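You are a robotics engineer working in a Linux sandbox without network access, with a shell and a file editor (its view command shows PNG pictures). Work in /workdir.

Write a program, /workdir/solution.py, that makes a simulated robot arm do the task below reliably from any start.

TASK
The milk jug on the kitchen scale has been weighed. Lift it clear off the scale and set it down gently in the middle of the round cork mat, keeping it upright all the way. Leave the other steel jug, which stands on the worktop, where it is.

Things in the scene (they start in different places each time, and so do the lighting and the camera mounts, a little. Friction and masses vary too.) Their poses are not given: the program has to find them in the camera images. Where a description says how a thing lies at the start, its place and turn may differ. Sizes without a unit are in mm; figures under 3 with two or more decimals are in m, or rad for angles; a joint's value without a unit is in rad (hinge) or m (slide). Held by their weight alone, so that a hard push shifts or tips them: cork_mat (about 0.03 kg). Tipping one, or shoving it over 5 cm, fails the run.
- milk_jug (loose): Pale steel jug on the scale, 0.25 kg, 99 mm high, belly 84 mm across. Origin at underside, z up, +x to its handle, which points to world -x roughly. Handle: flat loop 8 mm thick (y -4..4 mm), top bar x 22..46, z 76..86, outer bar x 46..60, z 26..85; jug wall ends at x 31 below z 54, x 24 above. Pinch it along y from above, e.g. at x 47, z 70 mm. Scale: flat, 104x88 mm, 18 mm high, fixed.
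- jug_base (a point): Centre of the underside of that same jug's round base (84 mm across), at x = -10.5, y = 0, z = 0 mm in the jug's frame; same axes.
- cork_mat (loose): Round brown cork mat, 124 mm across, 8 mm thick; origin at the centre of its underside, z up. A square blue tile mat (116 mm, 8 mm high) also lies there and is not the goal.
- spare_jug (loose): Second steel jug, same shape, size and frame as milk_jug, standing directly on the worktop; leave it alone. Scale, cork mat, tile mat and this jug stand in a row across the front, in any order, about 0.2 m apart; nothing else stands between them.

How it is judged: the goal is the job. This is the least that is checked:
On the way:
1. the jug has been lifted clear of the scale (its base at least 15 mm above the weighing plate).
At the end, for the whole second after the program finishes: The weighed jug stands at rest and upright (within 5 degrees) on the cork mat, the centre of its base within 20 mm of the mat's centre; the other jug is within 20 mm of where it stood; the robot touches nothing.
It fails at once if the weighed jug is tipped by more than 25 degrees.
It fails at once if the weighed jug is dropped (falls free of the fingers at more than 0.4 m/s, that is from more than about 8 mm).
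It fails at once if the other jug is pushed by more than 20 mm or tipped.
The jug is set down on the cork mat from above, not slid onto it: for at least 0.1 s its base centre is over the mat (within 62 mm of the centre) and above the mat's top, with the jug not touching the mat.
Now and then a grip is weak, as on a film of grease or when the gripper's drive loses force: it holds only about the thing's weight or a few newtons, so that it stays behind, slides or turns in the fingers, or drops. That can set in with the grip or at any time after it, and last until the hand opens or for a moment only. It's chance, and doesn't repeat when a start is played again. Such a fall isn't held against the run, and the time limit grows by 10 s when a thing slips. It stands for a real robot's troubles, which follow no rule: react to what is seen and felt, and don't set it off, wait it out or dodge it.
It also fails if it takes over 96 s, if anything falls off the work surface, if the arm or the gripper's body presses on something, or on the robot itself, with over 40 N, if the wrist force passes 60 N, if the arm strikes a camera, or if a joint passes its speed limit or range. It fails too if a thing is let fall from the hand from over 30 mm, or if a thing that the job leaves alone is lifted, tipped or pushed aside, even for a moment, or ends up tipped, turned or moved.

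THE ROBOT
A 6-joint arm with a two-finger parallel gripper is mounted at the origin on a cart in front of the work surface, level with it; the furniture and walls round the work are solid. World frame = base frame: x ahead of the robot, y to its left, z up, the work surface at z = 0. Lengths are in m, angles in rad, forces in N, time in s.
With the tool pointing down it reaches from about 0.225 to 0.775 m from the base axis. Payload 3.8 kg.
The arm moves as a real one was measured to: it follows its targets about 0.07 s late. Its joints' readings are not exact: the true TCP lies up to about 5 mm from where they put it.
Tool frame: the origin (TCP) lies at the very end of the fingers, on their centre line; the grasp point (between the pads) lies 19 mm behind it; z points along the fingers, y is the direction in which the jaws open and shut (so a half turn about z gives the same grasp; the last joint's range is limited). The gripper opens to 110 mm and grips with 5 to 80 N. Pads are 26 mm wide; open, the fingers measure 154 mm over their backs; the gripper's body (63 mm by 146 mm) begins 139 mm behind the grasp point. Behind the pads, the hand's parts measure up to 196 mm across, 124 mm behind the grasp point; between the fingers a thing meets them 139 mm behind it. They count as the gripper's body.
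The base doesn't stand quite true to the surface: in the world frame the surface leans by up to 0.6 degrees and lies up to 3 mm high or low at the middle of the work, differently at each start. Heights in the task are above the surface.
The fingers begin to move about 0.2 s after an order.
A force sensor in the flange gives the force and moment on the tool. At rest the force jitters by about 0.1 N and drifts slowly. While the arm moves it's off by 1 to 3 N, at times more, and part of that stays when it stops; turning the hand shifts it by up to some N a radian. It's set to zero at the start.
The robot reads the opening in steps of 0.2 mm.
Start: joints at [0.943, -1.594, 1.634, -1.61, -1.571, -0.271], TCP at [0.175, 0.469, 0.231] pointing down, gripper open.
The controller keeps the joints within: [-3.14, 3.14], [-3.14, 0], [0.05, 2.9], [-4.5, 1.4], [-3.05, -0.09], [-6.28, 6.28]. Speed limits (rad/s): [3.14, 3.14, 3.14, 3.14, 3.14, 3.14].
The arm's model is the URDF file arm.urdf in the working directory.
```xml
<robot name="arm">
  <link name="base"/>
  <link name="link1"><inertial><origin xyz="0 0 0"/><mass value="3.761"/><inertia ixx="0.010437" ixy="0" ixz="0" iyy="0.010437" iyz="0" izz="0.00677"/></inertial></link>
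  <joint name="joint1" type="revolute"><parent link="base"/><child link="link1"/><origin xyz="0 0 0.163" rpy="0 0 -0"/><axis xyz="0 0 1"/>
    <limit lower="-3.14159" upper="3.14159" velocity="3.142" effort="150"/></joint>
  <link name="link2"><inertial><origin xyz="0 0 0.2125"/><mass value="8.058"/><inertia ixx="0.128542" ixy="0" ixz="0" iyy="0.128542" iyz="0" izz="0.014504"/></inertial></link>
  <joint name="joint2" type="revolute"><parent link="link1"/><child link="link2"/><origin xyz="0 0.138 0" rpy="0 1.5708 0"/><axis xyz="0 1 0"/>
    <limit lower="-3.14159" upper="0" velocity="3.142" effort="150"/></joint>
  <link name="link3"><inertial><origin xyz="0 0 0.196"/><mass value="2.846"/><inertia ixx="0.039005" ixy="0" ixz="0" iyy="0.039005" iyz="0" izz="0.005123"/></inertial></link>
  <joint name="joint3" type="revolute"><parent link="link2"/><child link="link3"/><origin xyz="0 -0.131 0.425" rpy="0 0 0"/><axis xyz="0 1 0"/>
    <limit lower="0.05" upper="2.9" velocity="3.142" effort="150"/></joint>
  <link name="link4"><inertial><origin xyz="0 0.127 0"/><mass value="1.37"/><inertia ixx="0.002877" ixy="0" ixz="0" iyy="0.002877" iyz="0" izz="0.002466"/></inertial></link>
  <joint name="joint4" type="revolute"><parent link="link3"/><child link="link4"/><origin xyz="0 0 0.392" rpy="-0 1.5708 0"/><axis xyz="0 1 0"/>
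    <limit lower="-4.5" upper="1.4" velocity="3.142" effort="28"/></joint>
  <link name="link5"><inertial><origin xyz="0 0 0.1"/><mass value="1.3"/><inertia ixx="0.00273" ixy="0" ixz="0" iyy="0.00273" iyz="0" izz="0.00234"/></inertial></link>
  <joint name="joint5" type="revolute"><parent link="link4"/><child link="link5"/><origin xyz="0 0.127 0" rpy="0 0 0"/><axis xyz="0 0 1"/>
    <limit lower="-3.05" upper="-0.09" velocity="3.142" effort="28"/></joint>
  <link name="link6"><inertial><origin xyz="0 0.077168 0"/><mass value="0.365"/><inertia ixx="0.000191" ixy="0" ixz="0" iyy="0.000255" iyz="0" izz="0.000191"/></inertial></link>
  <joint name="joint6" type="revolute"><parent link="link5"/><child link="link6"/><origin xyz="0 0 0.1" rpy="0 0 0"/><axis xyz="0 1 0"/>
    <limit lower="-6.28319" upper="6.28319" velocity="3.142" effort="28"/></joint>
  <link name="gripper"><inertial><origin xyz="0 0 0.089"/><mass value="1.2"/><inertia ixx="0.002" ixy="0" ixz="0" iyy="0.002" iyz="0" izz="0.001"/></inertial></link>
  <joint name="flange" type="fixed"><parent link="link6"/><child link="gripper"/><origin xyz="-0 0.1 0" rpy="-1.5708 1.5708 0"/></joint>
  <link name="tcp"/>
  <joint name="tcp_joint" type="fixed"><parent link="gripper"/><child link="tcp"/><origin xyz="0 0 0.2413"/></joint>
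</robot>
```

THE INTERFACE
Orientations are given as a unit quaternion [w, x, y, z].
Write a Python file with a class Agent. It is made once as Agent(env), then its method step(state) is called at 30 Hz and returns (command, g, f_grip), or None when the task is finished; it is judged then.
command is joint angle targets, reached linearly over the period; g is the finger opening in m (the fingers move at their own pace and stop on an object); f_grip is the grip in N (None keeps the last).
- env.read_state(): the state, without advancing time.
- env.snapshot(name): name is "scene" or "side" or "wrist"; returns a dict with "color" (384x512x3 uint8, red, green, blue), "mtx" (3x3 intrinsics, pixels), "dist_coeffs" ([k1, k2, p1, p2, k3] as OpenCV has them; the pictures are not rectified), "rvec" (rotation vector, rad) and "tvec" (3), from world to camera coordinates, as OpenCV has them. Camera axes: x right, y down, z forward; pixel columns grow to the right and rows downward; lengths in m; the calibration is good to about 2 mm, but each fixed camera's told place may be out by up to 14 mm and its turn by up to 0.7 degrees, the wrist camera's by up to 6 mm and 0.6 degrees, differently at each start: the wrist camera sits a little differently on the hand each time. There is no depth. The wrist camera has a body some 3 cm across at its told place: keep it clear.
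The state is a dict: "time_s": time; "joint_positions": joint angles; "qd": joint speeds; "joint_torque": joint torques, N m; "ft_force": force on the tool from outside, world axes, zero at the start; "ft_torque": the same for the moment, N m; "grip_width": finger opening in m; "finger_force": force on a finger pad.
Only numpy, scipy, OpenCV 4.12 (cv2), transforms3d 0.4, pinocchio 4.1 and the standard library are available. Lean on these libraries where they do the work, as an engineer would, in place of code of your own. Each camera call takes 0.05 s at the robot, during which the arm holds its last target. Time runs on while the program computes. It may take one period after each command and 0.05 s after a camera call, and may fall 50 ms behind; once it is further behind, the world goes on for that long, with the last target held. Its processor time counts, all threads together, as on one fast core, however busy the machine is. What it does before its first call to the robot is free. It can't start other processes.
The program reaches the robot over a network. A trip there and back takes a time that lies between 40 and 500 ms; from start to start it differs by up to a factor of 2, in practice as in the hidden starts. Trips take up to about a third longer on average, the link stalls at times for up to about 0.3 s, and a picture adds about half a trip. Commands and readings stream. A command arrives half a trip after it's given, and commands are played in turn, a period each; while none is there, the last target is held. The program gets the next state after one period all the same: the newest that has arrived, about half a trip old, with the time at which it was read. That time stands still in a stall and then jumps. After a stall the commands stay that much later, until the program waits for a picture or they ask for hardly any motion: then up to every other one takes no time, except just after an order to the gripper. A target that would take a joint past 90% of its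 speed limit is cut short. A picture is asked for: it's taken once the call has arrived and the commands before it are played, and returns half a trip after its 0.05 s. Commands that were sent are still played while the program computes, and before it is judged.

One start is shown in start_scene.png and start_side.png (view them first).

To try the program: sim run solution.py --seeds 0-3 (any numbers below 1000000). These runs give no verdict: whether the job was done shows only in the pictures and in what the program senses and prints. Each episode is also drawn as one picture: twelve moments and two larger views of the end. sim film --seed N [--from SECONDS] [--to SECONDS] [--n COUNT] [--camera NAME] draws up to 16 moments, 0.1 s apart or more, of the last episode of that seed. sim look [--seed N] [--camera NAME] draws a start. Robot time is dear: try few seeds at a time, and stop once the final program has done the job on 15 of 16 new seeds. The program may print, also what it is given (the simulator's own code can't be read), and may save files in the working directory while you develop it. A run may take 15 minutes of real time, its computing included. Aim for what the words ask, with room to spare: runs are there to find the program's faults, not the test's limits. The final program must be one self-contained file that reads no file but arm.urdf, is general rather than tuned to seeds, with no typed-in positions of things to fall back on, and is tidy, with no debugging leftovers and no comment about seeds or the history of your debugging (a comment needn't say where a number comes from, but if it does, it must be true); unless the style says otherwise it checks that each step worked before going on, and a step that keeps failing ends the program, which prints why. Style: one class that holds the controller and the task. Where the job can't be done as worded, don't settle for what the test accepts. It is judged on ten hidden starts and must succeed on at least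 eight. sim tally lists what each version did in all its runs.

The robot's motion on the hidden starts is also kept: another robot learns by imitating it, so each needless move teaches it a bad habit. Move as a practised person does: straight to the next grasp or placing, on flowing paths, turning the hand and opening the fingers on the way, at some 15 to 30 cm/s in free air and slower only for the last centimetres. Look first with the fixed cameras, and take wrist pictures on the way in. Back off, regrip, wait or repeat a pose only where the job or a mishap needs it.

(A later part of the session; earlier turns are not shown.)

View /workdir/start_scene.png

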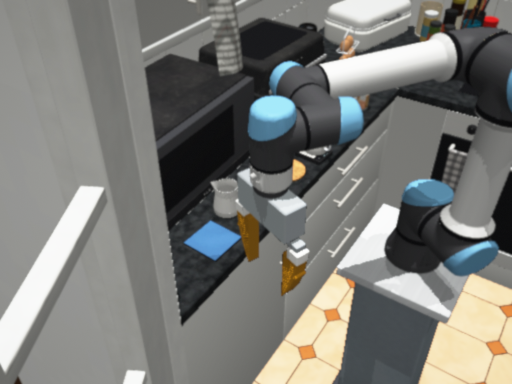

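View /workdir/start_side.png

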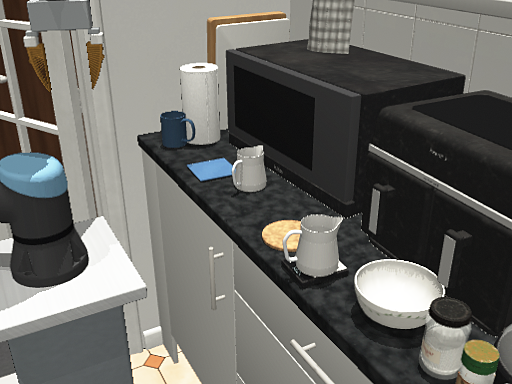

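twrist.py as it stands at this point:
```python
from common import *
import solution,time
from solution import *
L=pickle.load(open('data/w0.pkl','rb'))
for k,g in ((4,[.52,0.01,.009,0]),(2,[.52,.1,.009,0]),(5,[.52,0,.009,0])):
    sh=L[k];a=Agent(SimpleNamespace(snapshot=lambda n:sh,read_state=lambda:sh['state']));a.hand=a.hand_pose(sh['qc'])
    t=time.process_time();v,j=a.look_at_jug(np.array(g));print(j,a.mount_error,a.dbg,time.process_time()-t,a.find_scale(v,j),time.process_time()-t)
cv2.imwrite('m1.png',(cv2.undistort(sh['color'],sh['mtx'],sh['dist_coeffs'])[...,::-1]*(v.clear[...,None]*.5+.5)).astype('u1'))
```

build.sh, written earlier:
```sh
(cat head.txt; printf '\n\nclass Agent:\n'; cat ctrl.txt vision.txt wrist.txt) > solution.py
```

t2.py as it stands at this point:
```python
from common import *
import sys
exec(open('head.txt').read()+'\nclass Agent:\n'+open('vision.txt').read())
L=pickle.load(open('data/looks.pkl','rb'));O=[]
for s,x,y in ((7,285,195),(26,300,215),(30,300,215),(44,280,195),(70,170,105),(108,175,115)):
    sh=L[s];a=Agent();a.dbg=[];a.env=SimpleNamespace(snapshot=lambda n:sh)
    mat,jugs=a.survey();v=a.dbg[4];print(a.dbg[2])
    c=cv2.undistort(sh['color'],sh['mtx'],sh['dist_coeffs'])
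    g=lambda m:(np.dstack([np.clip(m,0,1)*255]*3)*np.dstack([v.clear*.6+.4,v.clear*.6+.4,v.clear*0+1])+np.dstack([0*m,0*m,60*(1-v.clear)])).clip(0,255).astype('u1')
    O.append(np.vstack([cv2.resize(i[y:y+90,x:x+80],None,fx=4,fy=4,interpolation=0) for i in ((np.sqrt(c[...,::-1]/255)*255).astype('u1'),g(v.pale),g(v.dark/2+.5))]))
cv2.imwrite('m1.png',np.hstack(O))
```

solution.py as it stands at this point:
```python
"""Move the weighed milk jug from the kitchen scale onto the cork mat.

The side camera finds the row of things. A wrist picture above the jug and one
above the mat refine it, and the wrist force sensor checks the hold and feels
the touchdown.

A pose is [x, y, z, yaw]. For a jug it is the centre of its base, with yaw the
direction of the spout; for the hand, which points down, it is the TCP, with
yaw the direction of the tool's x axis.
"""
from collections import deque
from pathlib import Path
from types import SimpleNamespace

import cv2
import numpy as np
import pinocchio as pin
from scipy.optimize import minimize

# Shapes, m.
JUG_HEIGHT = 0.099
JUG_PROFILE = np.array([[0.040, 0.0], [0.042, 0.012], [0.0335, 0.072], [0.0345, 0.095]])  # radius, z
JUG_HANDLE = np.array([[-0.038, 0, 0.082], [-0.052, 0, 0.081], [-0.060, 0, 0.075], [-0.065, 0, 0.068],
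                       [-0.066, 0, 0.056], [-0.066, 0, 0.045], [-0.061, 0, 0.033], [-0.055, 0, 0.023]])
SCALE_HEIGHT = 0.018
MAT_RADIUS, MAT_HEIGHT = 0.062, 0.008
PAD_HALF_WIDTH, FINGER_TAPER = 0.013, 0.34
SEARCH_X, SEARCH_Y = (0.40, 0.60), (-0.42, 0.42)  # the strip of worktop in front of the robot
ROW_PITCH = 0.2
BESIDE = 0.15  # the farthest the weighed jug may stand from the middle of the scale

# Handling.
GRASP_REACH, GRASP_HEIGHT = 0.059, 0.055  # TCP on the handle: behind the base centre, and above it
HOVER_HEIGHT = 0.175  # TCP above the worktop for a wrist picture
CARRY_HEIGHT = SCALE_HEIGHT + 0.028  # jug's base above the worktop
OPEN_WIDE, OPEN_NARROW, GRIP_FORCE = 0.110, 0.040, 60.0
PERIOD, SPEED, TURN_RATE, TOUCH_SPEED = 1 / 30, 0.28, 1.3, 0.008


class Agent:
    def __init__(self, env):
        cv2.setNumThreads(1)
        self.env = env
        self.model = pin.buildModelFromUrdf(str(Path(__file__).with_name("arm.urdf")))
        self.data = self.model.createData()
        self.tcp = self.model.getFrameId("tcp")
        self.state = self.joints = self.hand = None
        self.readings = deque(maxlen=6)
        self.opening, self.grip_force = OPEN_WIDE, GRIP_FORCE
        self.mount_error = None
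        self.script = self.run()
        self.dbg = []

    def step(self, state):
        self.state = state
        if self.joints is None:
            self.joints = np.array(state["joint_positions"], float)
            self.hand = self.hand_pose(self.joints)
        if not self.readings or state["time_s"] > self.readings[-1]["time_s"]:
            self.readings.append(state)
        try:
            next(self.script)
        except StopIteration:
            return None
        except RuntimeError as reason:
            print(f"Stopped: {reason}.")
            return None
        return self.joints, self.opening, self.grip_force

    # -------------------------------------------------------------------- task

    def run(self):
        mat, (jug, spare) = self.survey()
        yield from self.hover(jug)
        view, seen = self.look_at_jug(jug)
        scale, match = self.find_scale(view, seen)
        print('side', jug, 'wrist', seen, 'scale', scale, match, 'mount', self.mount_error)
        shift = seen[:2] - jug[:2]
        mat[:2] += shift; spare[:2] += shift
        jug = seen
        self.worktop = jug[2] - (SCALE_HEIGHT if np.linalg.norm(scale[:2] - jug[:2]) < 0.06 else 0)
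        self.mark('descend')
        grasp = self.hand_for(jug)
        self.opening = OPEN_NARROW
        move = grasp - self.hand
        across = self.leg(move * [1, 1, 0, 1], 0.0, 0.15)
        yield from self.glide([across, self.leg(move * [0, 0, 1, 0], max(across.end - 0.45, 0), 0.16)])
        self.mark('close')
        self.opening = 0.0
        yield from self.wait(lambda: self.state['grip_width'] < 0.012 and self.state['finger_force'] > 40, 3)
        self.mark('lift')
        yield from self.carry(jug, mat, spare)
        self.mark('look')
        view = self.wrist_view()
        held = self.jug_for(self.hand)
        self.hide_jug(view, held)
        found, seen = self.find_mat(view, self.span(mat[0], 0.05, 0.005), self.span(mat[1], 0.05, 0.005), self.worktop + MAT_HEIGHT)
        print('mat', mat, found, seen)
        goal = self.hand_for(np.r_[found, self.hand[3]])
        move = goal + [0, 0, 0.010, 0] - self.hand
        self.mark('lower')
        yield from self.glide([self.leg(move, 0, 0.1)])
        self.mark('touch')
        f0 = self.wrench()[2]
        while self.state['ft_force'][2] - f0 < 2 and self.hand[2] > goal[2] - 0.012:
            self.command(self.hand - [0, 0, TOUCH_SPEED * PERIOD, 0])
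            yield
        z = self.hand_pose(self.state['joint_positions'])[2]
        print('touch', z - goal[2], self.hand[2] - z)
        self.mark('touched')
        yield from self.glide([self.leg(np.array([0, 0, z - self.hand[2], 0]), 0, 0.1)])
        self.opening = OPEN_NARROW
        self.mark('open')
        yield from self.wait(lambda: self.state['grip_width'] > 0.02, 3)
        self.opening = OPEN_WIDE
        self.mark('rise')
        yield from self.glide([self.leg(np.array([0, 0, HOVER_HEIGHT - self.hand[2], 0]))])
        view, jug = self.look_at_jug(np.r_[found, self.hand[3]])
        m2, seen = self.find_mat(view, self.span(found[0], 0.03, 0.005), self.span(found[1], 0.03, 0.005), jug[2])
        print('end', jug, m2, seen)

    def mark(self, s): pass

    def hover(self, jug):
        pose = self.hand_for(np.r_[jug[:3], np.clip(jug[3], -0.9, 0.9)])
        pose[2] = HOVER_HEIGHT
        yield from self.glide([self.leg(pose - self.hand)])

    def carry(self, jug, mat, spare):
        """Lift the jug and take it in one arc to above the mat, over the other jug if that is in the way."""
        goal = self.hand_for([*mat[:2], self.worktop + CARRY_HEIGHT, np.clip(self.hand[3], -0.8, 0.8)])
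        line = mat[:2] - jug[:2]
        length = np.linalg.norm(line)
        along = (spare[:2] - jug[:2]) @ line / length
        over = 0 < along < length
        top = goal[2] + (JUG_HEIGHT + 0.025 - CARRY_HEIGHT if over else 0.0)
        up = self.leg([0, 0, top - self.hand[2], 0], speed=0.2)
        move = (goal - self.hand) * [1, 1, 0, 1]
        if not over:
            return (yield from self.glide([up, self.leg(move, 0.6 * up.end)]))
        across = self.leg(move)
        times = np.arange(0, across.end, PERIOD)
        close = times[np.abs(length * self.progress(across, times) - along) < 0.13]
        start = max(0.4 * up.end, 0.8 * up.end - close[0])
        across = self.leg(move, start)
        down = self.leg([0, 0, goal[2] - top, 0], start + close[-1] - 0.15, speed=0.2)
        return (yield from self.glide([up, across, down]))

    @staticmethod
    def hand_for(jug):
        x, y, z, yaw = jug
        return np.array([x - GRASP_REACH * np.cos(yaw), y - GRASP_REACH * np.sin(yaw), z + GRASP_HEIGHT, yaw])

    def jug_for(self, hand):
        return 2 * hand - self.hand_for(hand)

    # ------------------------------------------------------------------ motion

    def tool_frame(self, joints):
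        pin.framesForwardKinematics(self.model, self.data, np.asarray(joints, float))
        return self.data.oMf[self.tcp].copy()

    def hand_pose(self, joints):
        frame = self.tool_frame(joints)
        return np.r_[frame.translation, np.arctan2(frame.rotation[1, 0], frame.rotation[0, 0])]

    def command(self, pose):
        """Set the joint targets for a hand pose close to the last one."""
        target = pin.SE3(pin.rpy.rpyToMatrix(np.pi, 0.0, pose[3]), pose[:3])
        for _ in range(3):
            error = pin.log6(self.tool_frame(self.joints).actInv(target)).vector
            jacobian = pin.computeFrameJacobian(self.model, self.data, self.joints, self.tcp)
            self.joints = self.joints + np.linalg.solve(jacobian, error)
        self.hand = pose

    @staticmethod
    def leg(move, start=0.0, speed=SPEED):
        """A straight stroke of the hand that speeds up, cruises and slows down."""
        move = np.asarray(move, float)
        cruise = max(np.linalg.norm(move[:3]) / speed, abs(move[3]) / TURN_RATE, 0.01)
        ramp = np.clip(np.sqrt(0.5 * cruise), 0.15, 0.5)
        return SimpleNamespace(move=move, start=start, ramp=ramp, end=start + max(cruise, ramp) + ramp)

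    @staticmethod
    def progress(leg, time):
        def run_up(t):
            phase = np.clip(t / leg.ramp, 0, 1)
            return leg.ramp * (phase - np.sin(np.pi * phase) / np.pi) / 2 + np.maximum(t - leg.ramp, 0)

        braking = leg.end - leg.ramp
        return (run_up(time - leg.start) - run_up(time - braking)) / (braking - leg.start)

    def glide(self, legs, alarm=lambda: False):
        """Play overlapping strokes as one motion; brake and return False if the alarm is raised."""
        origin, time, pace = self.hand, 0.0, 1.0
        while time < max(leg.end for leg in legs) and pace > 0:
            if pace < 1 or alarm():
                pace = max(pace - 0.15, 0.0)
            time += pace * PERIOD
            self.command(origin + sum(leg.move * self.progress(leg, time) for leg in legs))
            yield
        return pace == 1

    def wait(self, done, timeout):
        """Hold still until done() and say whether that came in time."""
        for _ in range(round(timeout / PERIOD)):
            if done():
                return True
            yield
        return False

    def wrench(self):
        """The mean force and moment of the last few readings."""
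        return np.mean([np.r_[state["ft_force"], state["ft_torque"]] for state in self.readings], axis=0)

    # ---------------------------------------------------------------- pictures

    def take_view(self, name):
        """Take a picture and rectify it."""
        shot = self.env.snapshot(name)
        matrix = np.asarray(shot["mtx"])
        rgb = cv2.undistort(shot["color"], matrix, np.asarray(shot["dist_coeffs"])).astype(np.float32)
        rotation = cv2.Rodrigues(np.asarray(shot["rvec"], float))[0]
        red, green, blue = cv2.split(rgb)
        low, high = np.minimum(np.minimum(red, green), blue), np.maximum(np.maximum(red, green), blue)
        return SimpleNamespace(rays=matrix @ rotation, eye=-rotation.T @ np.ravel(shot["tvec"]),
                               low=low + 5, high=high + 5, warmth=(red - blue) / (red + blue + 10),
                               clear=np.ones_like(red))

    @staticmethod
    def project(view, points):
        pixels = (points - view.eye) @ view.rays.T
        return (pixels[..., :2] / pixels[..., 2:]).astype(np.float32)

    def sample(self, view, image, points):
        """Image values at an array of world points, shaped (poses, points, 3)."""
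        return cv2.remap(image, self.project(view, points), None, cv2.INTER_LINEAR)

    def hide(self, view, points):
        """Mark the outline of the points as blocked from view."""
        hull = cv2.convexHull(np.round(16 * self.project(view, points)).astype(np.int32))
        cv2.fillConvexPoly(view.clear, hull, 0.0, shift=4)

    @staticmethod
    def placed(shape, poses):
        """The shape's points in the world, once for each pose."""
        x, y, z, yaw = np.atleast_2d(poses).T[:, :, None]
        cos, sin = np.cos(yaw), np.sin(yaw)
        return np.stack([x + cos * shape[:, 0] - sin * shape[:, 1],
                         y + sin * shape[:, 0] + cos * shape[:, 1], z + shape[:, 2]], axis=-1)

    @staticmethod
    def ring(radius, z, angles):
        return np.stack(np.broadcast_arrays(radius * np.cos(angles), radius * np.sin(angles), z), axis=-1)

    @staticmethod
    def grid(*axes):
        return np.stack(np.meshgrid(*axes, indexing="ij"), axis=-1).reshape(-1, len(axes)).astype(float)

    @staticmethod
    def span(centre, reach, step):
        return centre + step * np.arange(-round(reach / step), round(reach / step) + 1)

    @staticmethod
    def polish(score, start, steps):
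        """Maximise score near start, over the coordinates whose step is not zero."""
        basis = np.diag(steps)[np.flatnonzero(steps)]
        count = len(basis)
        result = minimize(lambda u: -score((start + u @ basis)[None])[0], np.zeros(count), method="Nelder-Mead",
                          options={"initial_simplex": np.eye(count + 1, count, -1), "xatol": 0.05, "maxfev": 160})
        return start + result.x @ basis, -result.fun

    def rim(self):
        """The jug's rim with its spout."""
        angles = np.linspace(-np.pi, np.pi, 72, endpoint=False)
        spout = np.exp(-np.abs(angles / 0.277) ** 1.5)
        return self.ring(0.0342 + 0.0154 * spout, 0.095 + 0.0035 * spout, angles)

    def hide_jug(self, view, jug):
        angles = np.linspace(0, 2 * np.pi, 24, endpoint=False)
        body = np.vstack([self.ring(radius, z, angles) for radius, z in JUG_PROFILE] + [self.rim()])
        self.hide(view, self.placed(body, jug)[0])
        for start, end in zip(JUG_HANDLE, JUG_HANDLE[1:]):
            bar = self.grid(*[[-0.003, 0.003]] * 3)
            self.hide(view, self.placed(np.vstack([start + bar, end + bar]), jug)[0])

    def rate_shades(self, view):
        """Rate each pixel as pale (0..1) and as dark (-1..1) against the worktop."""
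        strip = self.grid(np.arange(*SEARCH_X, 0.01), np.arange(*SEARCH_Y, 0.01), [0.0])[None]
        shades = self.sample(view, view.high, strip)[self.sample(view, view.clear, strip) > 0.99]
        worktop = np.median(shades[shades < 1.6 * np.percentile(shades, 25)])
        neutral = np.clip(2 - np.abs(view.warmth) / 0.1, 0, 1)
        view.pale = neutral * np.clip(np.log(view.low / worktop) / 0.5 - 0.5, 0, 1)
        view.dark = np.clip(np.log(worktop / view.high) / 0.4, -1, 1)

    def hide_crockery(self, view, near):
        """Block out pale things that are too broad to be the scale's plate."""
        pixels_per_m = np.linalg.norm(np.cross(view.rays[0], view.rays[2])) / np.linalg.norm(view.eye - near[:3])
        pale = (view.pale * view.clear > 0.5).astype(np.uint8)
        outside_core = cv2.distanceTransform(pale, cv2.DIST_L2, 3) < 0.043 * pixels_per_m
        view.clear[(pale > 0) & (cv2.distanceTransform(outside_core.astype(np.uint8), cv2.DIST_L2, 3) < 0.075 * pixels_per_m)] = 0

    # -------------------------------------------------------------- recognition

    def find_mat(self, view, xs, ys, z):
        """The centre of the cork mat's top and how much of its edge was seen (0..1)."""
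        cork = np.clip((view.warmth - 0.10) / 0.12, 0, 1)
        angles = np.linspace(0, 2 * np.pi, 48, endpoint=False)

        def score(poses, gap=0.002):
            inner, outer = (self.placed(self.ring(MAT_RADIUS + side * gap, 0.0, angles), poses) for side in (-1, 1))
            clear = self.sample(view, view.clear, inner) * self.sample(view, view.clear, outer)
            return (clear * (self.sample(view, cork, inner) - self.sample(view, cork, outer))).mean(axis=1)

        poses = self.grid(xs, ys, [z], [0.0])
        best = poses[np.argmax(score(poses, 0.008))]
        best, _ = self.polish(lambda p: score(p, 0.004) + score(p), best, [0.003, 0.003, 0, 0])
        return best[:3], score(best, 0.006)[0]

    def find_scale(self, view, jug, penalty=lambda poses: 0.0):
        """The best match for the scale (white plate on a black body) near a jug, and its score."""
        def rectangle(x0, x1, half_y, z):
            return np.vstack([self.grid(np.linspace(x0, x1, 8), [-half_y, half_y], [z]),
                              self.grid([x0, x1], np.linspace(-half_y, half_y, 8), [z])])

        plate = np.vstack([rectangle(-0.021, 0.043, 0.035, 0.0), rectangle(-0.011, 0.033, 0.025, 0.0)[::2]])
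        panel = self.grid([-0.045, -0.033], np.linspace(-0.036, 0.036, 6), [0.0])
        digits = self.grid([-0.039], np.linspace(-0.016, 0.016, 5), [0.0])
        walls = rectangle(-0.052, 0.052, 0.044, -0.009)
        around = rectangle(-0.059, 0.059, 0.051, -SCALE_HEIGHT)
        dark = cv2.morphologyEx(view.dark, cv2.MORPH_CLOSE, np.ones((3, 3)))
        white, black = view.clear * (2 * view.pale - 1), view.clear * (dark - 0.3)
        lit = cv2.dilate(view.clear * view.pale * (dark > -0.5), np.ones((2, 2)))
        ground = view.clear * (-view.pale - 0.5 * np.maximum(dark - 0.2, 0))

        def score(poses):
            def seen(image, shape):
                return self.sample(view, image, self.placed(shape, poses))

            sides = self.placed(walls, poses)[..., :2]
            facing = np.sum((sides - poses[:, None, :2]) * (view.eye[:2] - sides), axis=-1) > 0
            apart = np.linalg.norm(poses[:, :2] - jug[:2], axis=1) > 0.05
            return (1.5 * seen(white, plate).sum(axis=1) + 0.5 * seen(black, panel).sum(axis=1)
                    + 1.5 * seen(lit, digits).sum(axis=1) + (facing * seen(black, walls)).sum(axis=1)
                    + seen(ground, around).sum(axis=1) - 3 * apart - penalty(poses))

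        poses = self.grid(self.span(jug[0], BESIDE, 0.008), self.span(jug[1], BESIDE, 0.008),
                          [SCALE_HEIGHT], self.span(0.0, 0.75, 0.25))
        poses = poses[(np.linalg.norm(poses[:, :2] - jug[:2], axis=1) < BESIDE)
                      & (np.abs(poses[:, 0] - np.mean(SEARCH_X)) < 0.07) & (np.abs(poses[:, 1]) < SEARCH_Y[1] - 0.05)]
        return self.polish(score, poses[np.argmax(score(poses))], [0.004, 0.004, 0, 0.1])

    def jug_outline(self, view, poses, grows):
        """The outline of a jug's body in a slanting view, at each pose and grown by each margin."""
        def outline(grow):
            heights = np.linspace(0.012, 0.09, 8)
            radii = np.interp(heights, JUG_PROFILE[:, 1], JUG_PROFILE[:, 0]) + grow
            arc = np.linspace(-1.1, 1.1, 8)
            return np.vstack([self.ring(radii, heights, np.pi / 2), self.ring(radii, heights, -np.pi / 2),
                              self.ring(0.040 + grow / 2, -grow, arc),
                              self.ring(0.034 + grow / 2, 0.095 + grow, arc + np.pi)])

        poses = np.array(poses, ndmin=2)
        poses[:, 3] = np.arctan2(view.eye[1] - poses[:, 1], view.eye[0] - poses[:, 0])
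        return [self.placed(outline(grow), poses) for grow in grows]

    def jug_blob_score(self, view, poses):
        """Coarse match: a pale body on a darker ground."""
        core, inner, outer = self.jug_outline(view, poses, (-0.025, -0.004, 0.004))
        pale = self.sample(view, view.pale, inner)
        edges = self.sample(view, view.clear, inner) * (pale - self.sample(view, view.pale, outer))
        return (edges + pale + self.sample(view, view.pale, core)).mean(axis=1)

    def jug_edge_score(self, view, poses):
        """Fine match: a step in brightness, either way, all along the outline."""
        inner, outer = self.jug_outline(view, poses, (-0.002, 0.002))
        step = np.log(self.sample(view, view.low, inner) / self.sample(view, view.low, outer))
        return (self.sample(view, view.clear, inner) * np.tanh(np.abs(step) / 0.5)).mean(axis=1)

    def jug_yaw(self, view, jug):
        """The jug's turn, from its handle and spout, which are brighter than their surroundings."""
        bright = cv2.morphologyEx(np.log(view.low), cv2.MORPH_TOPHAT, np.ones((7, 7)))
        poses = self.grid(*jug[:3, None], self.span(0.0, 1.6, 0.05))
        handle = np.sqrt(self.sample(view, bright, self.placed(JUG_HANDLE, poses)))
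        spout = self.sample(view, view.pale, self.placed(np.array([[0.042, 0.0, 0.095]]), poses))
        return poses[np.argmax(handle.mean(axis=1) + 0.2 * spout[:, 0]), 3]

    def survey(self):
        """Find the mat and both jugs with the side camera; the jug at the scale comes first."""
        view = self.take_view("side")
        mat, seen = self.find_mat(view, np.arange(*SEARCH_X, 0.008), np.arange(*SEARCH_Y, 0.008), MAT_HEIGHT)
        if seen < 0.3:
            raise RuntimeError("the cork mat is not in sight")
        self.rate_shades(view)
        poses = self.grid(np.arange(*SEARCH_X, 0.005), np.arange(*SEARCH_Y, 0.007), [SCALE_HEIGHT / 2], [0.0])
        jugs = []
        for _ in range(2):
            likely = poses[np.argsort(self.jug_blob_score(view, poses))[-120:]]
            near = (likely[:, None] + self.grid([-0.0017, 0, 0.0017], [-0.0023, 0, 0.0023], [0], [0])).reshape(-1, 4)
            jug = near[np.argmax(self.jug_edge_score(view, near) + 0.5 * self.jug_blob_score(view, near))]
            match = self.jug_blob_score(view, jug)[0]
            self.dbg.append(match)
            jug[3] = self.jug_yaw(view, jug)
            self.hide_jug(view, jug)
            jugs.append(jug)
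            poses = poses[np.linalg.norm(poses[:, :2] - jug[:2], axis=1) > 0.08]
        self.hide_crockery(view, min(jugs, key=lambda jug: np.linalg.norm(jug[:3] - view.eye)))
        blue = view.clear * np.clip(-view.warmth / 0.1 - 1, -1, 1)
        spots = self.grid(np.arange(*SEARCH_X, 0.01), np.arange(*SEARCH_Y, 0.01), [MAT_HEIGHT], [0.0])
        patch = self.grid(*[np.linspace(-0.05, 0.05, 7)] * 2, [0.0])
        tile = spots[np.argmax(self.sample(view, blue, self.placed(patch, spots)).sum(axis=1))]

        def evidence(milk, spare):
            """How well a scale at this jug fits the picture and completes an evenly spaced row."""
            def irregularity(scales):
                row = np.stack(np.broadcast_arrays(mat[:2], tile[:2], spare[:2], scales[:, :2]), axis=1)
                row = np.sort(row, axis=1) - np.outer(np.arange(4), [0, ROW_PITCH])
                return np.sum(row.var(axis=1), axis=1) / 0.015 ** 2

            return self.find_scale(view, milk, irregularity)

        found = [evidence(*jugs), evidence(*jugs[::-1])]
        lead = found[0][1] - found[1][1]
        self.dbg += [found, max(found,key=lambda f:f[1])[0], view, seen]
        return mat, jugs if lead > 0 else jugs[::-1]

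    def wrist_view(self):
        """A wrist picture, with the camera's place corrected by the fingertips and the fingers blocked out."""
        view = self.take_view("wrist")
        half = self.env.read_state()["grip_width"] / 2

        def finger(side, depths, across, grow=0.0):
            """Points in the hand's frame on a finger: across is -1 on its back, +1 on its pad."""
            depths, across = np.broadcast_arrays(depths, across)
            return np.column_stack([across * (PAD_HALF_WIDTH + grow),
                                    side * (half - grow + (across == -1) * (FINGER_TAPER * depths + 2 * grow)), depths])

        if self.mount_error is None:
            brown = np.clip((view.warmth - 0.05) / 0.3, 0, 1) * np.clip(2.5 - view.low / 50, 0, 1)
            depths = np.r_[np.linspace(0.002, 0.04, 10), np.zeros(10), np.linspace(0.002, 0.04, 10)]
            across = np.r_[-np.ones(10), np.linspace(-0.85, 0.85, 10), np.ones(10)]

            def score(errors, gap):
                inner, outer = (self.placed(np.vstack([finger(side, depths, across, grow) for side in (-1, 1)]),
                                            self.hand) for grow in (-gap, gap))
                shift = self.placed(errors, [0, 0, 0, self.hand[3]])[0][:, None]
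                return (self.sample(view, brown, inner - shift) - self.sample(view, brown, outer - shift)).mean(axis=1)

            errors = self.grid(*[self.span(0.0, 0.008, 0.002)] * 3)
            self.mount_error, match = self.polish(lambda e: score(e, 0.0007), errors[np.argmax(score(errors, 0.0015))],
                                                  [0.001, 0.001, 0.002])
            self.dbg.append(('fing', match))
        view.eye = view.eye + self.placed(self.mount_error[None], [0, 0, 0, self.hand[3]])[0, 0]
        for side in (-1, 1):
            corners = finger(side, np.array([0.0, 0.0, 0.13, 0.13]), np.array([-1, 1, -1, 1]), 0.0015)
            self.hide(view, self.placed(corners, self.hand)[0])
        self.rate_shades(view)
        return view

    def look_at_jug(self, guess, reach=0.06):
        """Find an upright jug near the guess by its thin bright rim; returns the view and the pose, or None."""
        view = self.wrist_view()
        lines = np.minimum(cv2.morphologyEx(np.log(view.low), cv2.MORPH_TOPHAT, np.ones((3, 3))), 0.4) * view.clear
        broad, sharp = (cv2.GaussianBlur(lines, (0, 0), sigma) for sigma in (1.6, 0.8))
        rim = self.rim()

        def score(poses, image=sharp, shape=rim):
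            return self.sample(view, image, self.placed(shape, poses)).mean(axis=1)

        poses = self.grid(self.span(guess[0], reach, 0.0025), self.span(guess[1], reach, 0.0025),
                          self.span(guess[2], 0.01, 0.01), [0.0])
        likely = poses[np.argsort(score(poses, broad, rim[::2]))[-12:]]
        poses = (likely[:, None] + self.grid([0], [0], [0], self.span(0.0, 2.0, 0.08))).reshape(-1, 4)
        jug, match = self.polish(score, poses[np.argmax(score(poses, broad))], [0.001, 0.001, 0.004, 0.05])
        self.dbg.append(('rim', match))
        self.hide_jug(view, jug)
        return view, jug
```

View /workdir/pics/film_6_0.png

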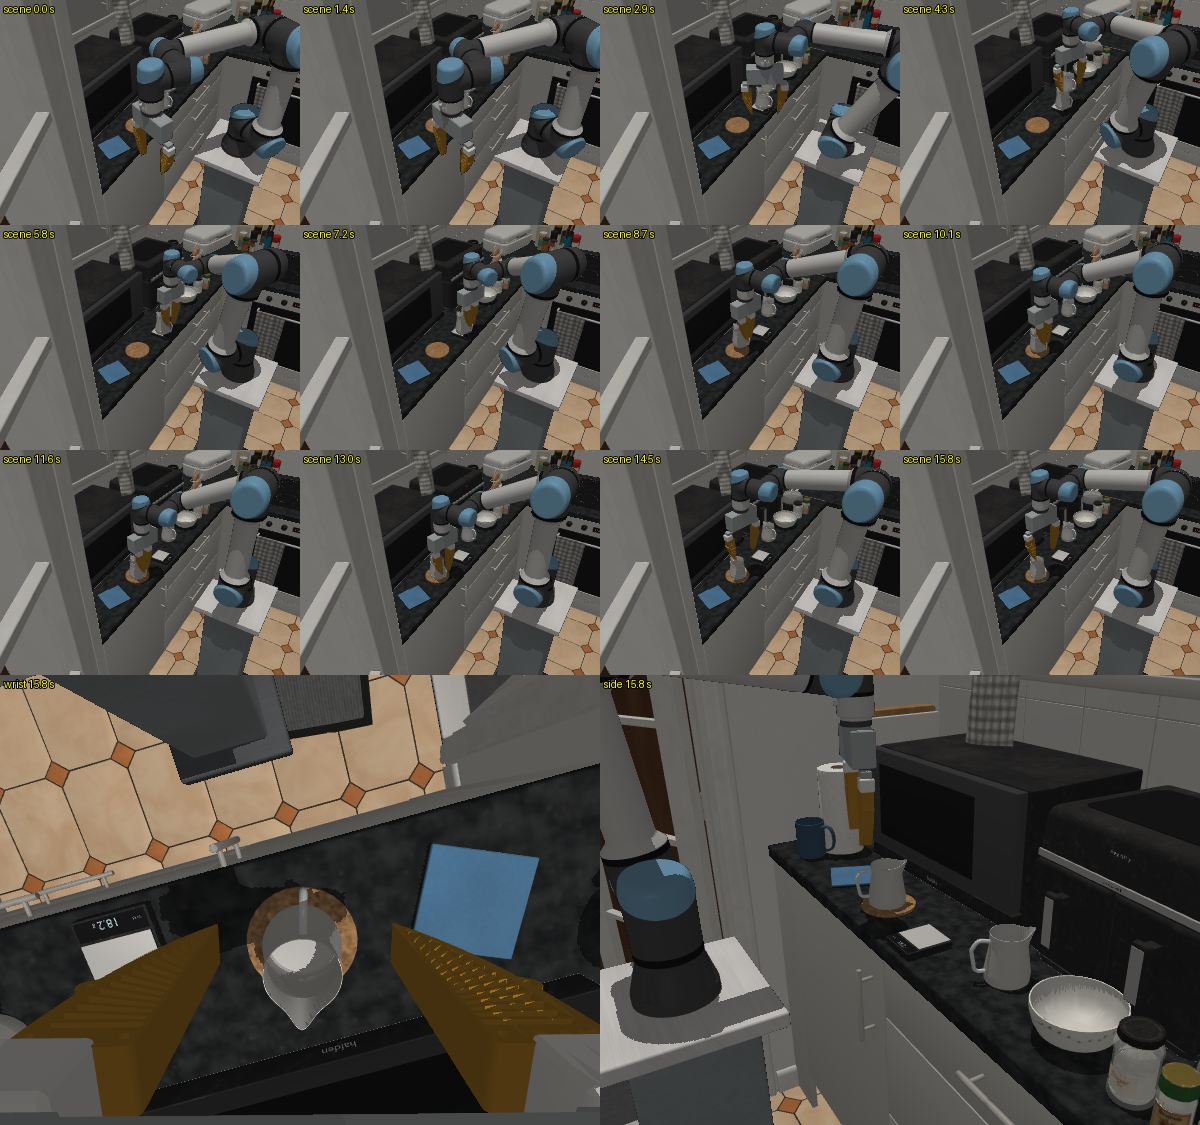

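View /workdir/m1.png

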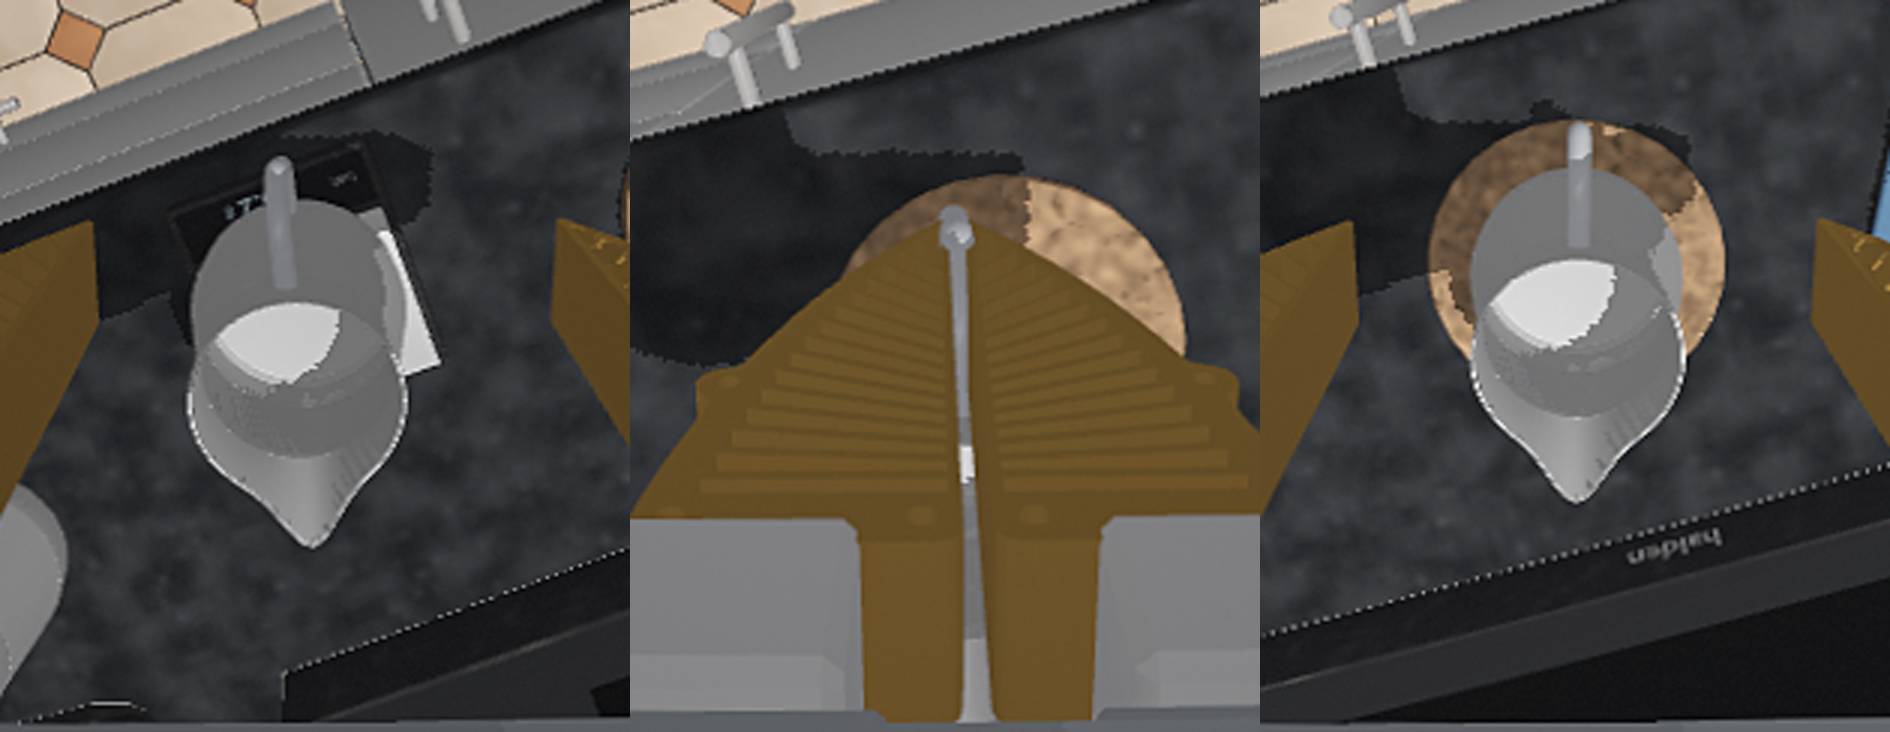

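```bash
cd /workdir; python - <<'E'
s=open('vision.txt').read()
s=s.replace('''    def rim(self):
        """The jug's rim with its spout."""''','''    def rim(self, grow=0.0):
        """The jug's rim with its spout."""''').replace("self.ring(0.0342 + 0.0154 * spout,","self.ring(0.0342 + grow + 0.0154 * spout,")
s=s.replace('''    @staticmethod
    def ring(''','''    def facing(self, view, shape, poses):
        """Like placed, but with the shape's x axis turned to the camera."""
        poses = np.array(poses, ndmin=2)
        poses[:, 3] = np.arctan2(view.eye[1] - poses[:, 1], view.eye[0] - poses[:, 0])
        return self.placed(shape, poses)

    def contrast(self, view, inner, outer):
        """How clear a step in brightness, either way, lies between pairs of points (0..1 for each pose)."""
        step = np.log((1 + self.sample(view, view.low, inner)) / (1 + self.sample(view, view.low, outer)))
        clear = self.sample(view, view.clear, inner) * self.sample(view, view.clear, outer)
        return (clear * np.tanh(np.abs(step) / 0.5)).mean(axis=1)

    @staticmethod
    def ring(''')
s=s.replace('''        poses = np.array(poses, ndmin=2)
        poses[:, 3] = np.arctan2(view.eye[1] - poses[:, 1], view.eye[0] - poses[:, 0])
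        return [self.placed(outline(grow), poses) for grow in grows]''','''        return [self.facing(view, outline(grow), poses) for grow in grows]''')
a=s.index('    def jug_edge_score');b=s.index('    def jug_yaw')
s=s[:a]+s[b:]
s=s.replace('''            jug = near[np.argmax(self.jug_edge_score(view, near) + 0.5''','''            edges = self.contrast(view, *self.jug_outline(view, near, (-0.002, 0.002)))
            jug = near[np.argmax(edges + 0.5''')
a=s.index('        cork = np.clip((view.warmth');b=s.index('    def find_scale')
s=s[:a]+'''        cork = np.clip((view.warmth - 0.10) / 0.12, 0, 1)
        angles = np.linspace(0, 2 * np.pi, 72, endpoint=False)

        def edge(poses, gap):
            distance = np.linalg.norm(poses[:, :2].mean(axis=0) - view.eye[:2])
            heights = np.where(distance * np.cos(angles) > MAT_RADIUS, -MAT_HEIGHT, 0.0)
            inner, outer = (self.facing(view, self.ring(MAT_RADIUS + grow, heights, angles), poses)
                            for grow in (-gap, gap))
            return inner, outer, self.sample(view, view.clear, inner) * self.sample(view, view.clear, outer)

        def score(poses, gap):
            inner, outer, clear = edge(poses, gap)
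            return (clear * (self.sample(view, cork, inner) - self.sample(view, cork, outer))).mean(axis=1)

        poses = self.grid(xs, ys, [z], [0.0])
        best = poses[np.argmax(score(poses, 0.008))]
        best, _ = self.polish(lambda p: score(p, 0.004) + score(p, 0.002), best, [0.003, 0.003, 0, 0])

        def fine(poses):
            inner, outer, clear = edge(poses, 0.001)
            return (clear * np.tanh((self.sample(view, view.high-view.low, inner) - self.sample(view, view.high-view.low, outer))/60)).mean(axis=1)
        self.dbg.append(('matz', self.polish(fine, best, [0.001, 0.001, 0.003, 0])[0][2] - z))
        return best[:3], score(best[None], 0.006)[0]

'''+s[b:]
s=s.replace("            facing = np.sum","            shown = np.sum").replace("(facing * seen","(shown * seen")
open('vision.txt','w').write(s)

s=open('wrist.txt').read()
a=s.index('        lines = np.minimum');b=s.index("        self.dbg.append(('rim'")
s=s[:a]+'''        shade = np.log(view.low)
        clear = cv2.erode(view.clear, np.ones((3, 3)))
        slope = cv2.magnitude(cv2.Sobel(shade, -1, 1, 0), cv2.Sobel(shade, -1, 0, 1))
        edges = cv2.GaussianBlur(np.tanh(slope) * clear, (0, 0), 1.5)
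        glints, bars = (np.tanh(cv2.morphologyEx(shade, cv2.MORPH_TOPHAT, np.ones((size, size))) / 0.4) * clear
                        for size in (3, 15))
        glints = cv2.GaussianBlur(glints, (0, 0), 0.8)
        rim, rim_in, rim_out = (self.rim(grow) for grow in (0.0, -0.0005, 0.0019))
        belly, belly_in, belly_out = (self.ring(0.0418 + grow, 0.010, np.linspace(-1.6, 1.6, 32))
                                      for grow in (0.0, -0.0012, 0.0012))

        def rough(poses):
            return (self.sample(view, edges, self.placed(rim[::2], poses)).mean(axis=1)
                    + 0.7 * self.sample(view, edges, self.facing(view, belly[::2], poses)).mean(axis=1))

        def fine(poses):
            return (self.contrast(view, self.placed(rim_in, poses), self.placed(rim_out, poses))
                    + self.sample(view, glints, self.placed(rim, poses)).mean(axis=1)
                    + 0.5 * self.contrast(view, self.facing(view, belly_in, poses), self.facing(view, belly_out, poses))
                    + 0.2 * self.sample(view, bars, self.placed(JUG_HANDLE, poses)).mean(axis=1))

        poses = self.grid(self.span(guess[0], reach, 0.003), self.span(guess[1], reach, 0.003),
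                          self.span(guess[2], 0.01, 0.01), guess[3:])
        likely = poses[np.argsort(rough(poses))[-20:]]
        poses = (likely[:, None] + self.grid([0], [0], [0], self.span(0.0, 2.0, 0.08))).reshape(-1, 4)
        starts = poses[np.argsort(rough(poses) + fine(poses))[-2:]]
        jug, match = max((self.polish(fine, start, [0.001, 0.001, 0.004, 0.05]) for start in starts),
                         key=lambda fit: fit[1])
'''+s[b:]
open('wrist.txt','w').write(s)

s=open('ctrl.txt').read()
s=s.replace("move = goal + [0, 0, 0.010, 0] - self.hand","move = goal + [0, 0, 0.003 + 0.0105 * np.linalg.norm(found[:2] - jug[:2]), 0] - self.hand")
a=s.index("        while self.state['ft_force'][2] - f0");b=s.index("        self.opening = OPEN_NARROW\n        self.mark('open')")
s=s[:a]+'''        while self.state['ft_force'][2] - f0 < 2.5 and self.hand[2] > goal[2] - 0.012:
            floor = self.hand_pose(self.state['joint_positions'])[2] - 0.0012
            self.command(self.hand - [0, 0, np.clip(self.hand[2] - floor, 0, TOUCH_SPEED * PERIOD), 0])
            yield
        z = self.hand_pose(self.state['joint_positions'])[2]
        print('touch', z - goal[2], self.hand[2] - z, 'dist', np.linalg.norm(found[:2] - jug[:2]))
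'''+s[b:]
s=s.replace("        f0 = self.wrench()[2]\n","").replace("        self.mark('lower')\n","        self.mark('lower')\n        f0 = self.env.read_state()['ft_force'][2]\n")
open('ctrl.txt','w').write(s)
E
sed -i 's/1.3, 0.008/1.3, 0.004/' head.txt; sh build.sh; OMP_NUM_THREADS=1 python twrist.py; cat solution.py devtail.txt > dev.py; sim run dev.py --seeds 1-6
```

```text
[ 0.5306 -0.0103 -0.001   0.1613] [-0.0027 -0.0025  0.0028] [('fing', np.float64(0.7446714639663696)), ('rim', np.float64(1.784990906715393))] 0.2932063359999999 (array([ 0.4989, -0.121 ,  0.018 , -0.3874]), np.float64(44.85015869140625)) 0.380948254
[0.5182 0.1195 0.0005 0.1572] [-0.0028 -0.0022  0.0019] [('fing', np.float64(0.6925985217094421)), ('rim', np.float64(1.780236005783081))] 0.17979293600000013 (array([ 0.5195, -0.0097,  0.018 , -0.2064]), np.float64(18.89679718017578)) 0.25586353500000003
[ 0.5287 -0.0111  0.0019  0.163 ] [-0.0031 -0.0025  0.0027] [('fing', np.float64(0.7031619548797607)), ('rim', np.float64(1.2970105409622192))] 0.16836931200000005 (array([ 0.4984, -0.1245,  0.018 , -0.3276]), np.float64(76.8681640625)) 0.25140240599999997
seed 1: ran (18.98 s, 0.68 s of it while the program computed)
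  peaks (forces smoothed over 0.04 s; joint_speed as a share of its limit): {'wrist_N': 11.4, 'joint_speed': 0.6}
  printed:
    side [0.49   0.1563 0.009  0.2   ] wrist [0.4895 0.1676 0.0187 0.2322] scale [ 0.4821  0.1519  0.018  -0.2331] 16.381656646728516 mount [-0.0011  0.003   0.0014]
    mat [ 0.5197 -0.2224  0.008 ] [ 0.5291 -0.2147  0.0087] 0.3889255
    touch 6.266645456637354e-05 -0.00111971759795651 dist 0.38434805503014435
    end [ 0.5299 -0.2153  0.0081  0.2303] [ 0.5299 -0.2159  0.0081] 0.6643226
    saved 4 [('matz', np.float64(-0.002008104506424078)), ('fing', np.float64(0.7181094288825989)), ('rim', np.float64(1.7372328042984009)), ('matz', np.float64(0.001978716682837023)), ('rim', np.float64(1.490830898284912)), ('matz', np.float64(-8.572466011491642e-07))] cpu [0.66, 0.28, 0.06, 0.2]
seed 2: ran (19.7 s, 0.68 s of it while the program computed)
  peaks (forces smoothed over 0.04 s; joint_speed as a share of its limit): {'wrist_N': 12.01, 'joint_speed': 0.55}
  printed:
    side [0.5333 0.     0.009  0.15  ] wrist [ 0.5307 -0.0103 -0.0012  0.165 ] scale [ 0.5001 -0.1227  0.018  -0.2699] 68.65763092041016 mount [-0.0027 -0.0026  0.0028]
    mat [ 0.4953 -0.2996  0.008 ] [ 0.4909 -0.3048  0.0068] 0.5034722
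    touch -0.0019032203667799785 -0.0010992446501940298 dist 0.2971775471515488
    end [ 0.4905 -0.3054  0.0052  0.1613] [ 0.4904 -0.3039  0.0052] 0.66390973
    saved 3 [('matz', np.float64(0.00021516994993200748)), ('fing', np.float64(0.7061265707015991)), ('rim', np.float64(1.8241515159606934)), ('matz', np.float64(-0.0004943216284044342)), ('rim', np.float64(1.5377644300460815)), ('matz', np.float64(-0.0015371245552699662))] cpu [0.63, 0.26, 0.09, 0.21]
seed 3: ran (14.81 s, 0.73 s of it while the program computed)
  peaks (forces smoothed over 0.04 s; joint_speed as a share of its limit): {'wrist_N': 11.33, 'joint_speed': 0.53}
  printed:
    side [ 0.495 -0.063  0.009 -0.1  ] wrist [ 0.4963 -0.0582  0.0152 -0.0167] scale [ 0.4769 -0.0531  0.018  -0.1845] 24.84886932373047 mount [ 0.0016 -0.001  -0.0002]
    mat [ 0.5264 -0.2344  0.008 ] [ 0.5324 -0.2283  0.0052] 0.41666666
    touch 0.00012247327569177985 -0.0009444305223515123 dist 0.17386525938168065
    end [ 0.5327 -0.229   0.0047 -0.0123] [ 0.5327 -0.2298  0.0047] 0.66943216
    saved 1 [('matz', np.float64(-0.0022242853134479415)), ('fing', np.float64(0.7244327664375305)), ('rim', np.float64(1.3429009914398193)), ('matz', np.float64(0.002129457227042543)), ('rim', np.float64(1.4220751523971558)), ('matz', np.float64(0.000829512678523851))] cpu [0.77, 0.26, 0.07, 0.2]
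seed 4: ran (16.21 s, 0.77 s of it while the program computed)
  peaks (forces smoothed over 0.04 s; joint_speed as a share of its limit): {'wrist_N': 13.03, 'joint_speed': 0.48}
  printed:
    side [ 0.535  0.105  0.009 -0.5  ] wrist [ 0.5369  0.0939  0.0213 -0.377 ] scale [ 0.5222  0.0933  0.018  -0.5587] 23.400657653808594 mount [ 0.0028 -0.0012  0.0063]
    mat [ 0.4869 -0.2381  0.008 ] [ 0.4962 -0.2238  0.0113] 0.4032118
    touch 0.0008092852565583092 -0.000965656257105138 dist 0.3203204649759341
    end [ 0.4966 -0.2243  0.0111 -0.3723] [ 0.497  -0.2227  0.0111] 0.6544795
    saved 2 [('matz', np.float64(-0.014821926238832541)), ('fing', np.float64(0.7155589461326599)), ('rim', np.float64(1.791718602180481)), ('matz', np.float64(0.0004253976389399037)), ('rim', np.float64(1.542618751525879)), ('matz', np.float64(-0.00048362098385297536))] cpu [0.68, 0.3, 0.06, 0.19]
seed 5: ran (17.02 s, 0.72 s of it while the program computed)
  peaks (forces smoothed over 0.04 s; joint_speed as a share of its limit): {'wrist_N': 11.47, 'joint_speed': 0.57}
  printed:
    side [ 0.5033  0.301   0.009  -0.35  ] wrist [ 0.4924  0.2523  0.0204 -0.2728] scale [ 0.5023  0.2574  0.018  -0.3434] 21.87620735168457 mount [ 0.0059 -0.0025  0.0048]
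    mat [ 0.4989 -0.1432  0.008 ] [ 0.5133 -0.1078  0.0104] 0.3472222
    touch -0.0029437138401976204 -0.0011033858983200626 dist 0.36069457025261
    end [ 0.5151 -0.109   0.005  -0.2765] [ 0.5155 -0.1072  0.005 ] 0.5737859
    saved 5 [('matz', np.float64(0.0009727229603664882)), ('fing', np.float64(0.7105743885040283)), ('rim', np.float64(1.3625645637512207)), ('matz', np.float64(-0.005286245482333958)), ('rim', np.float64(1.472746729850769)), ('matz', np.float64(0.0012695255477618633))] cpu [0.65, 0.28, 0.08, 0.27]
seed 6: ran (18.92 s, 0.75 s of it while the program computed)
  peaks (forces smoothed over 0.04 s; joint_speed as a share of its limit): {'wrist_N': 15.22, 'joint_speed': 0.43}
  printed:
    side [ 0.5483 -0.2497  0.009  -0.4   ] wrist [ 0.5256 -0.2831  0.0194 -0.3151] scale [ 0.5228 -0.2771  0.018  -0.0043] 19.60524559020996 mount [ 0.001  -0.0028 -0.0026]
    mat [ 0.4977 -0.0293  0.008 ] [ 0.5072 -0.0203  0.0094] 0.41346943
    touch 0.00033544495725039425 -0.0010595947019450824 dist 0.2634346145912231
    end [ 0.5072 -0.0204  0.0096 -0.3262] [ 0.5075 -0.0199  0.0096] 0.63707703
    saved 6 [('matz', np.float64(-9.137663413419546e-05)), ('fing', np.float64(0.7247380614280701)), ('rim', np.float64(1.5899244546890259)), ('matz', np.float64(0.0026192283694327287)), ('rim', np.float64(1.560441017150879)), ('matz', np.float64(-0.0007471719630876145))] cpu [0.66, 0.24, 0.15, 0.22]
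seed 1 drawn, picture: /workdir/pics/film_12_1.png
seed 2 drawn, picture: /workdir/pics/film_12_2.png
seed 3 drawn, picture: /workdir/pics/film_12_3.png
seed 4 drawn, picture: /workdir/pics/film_12_4.png
seed 5 drawn, picture: /workdir/pics/film_12_5.png
seed 6 drawn, picture: /workdir/pics/film_12_6.png
6 run
```

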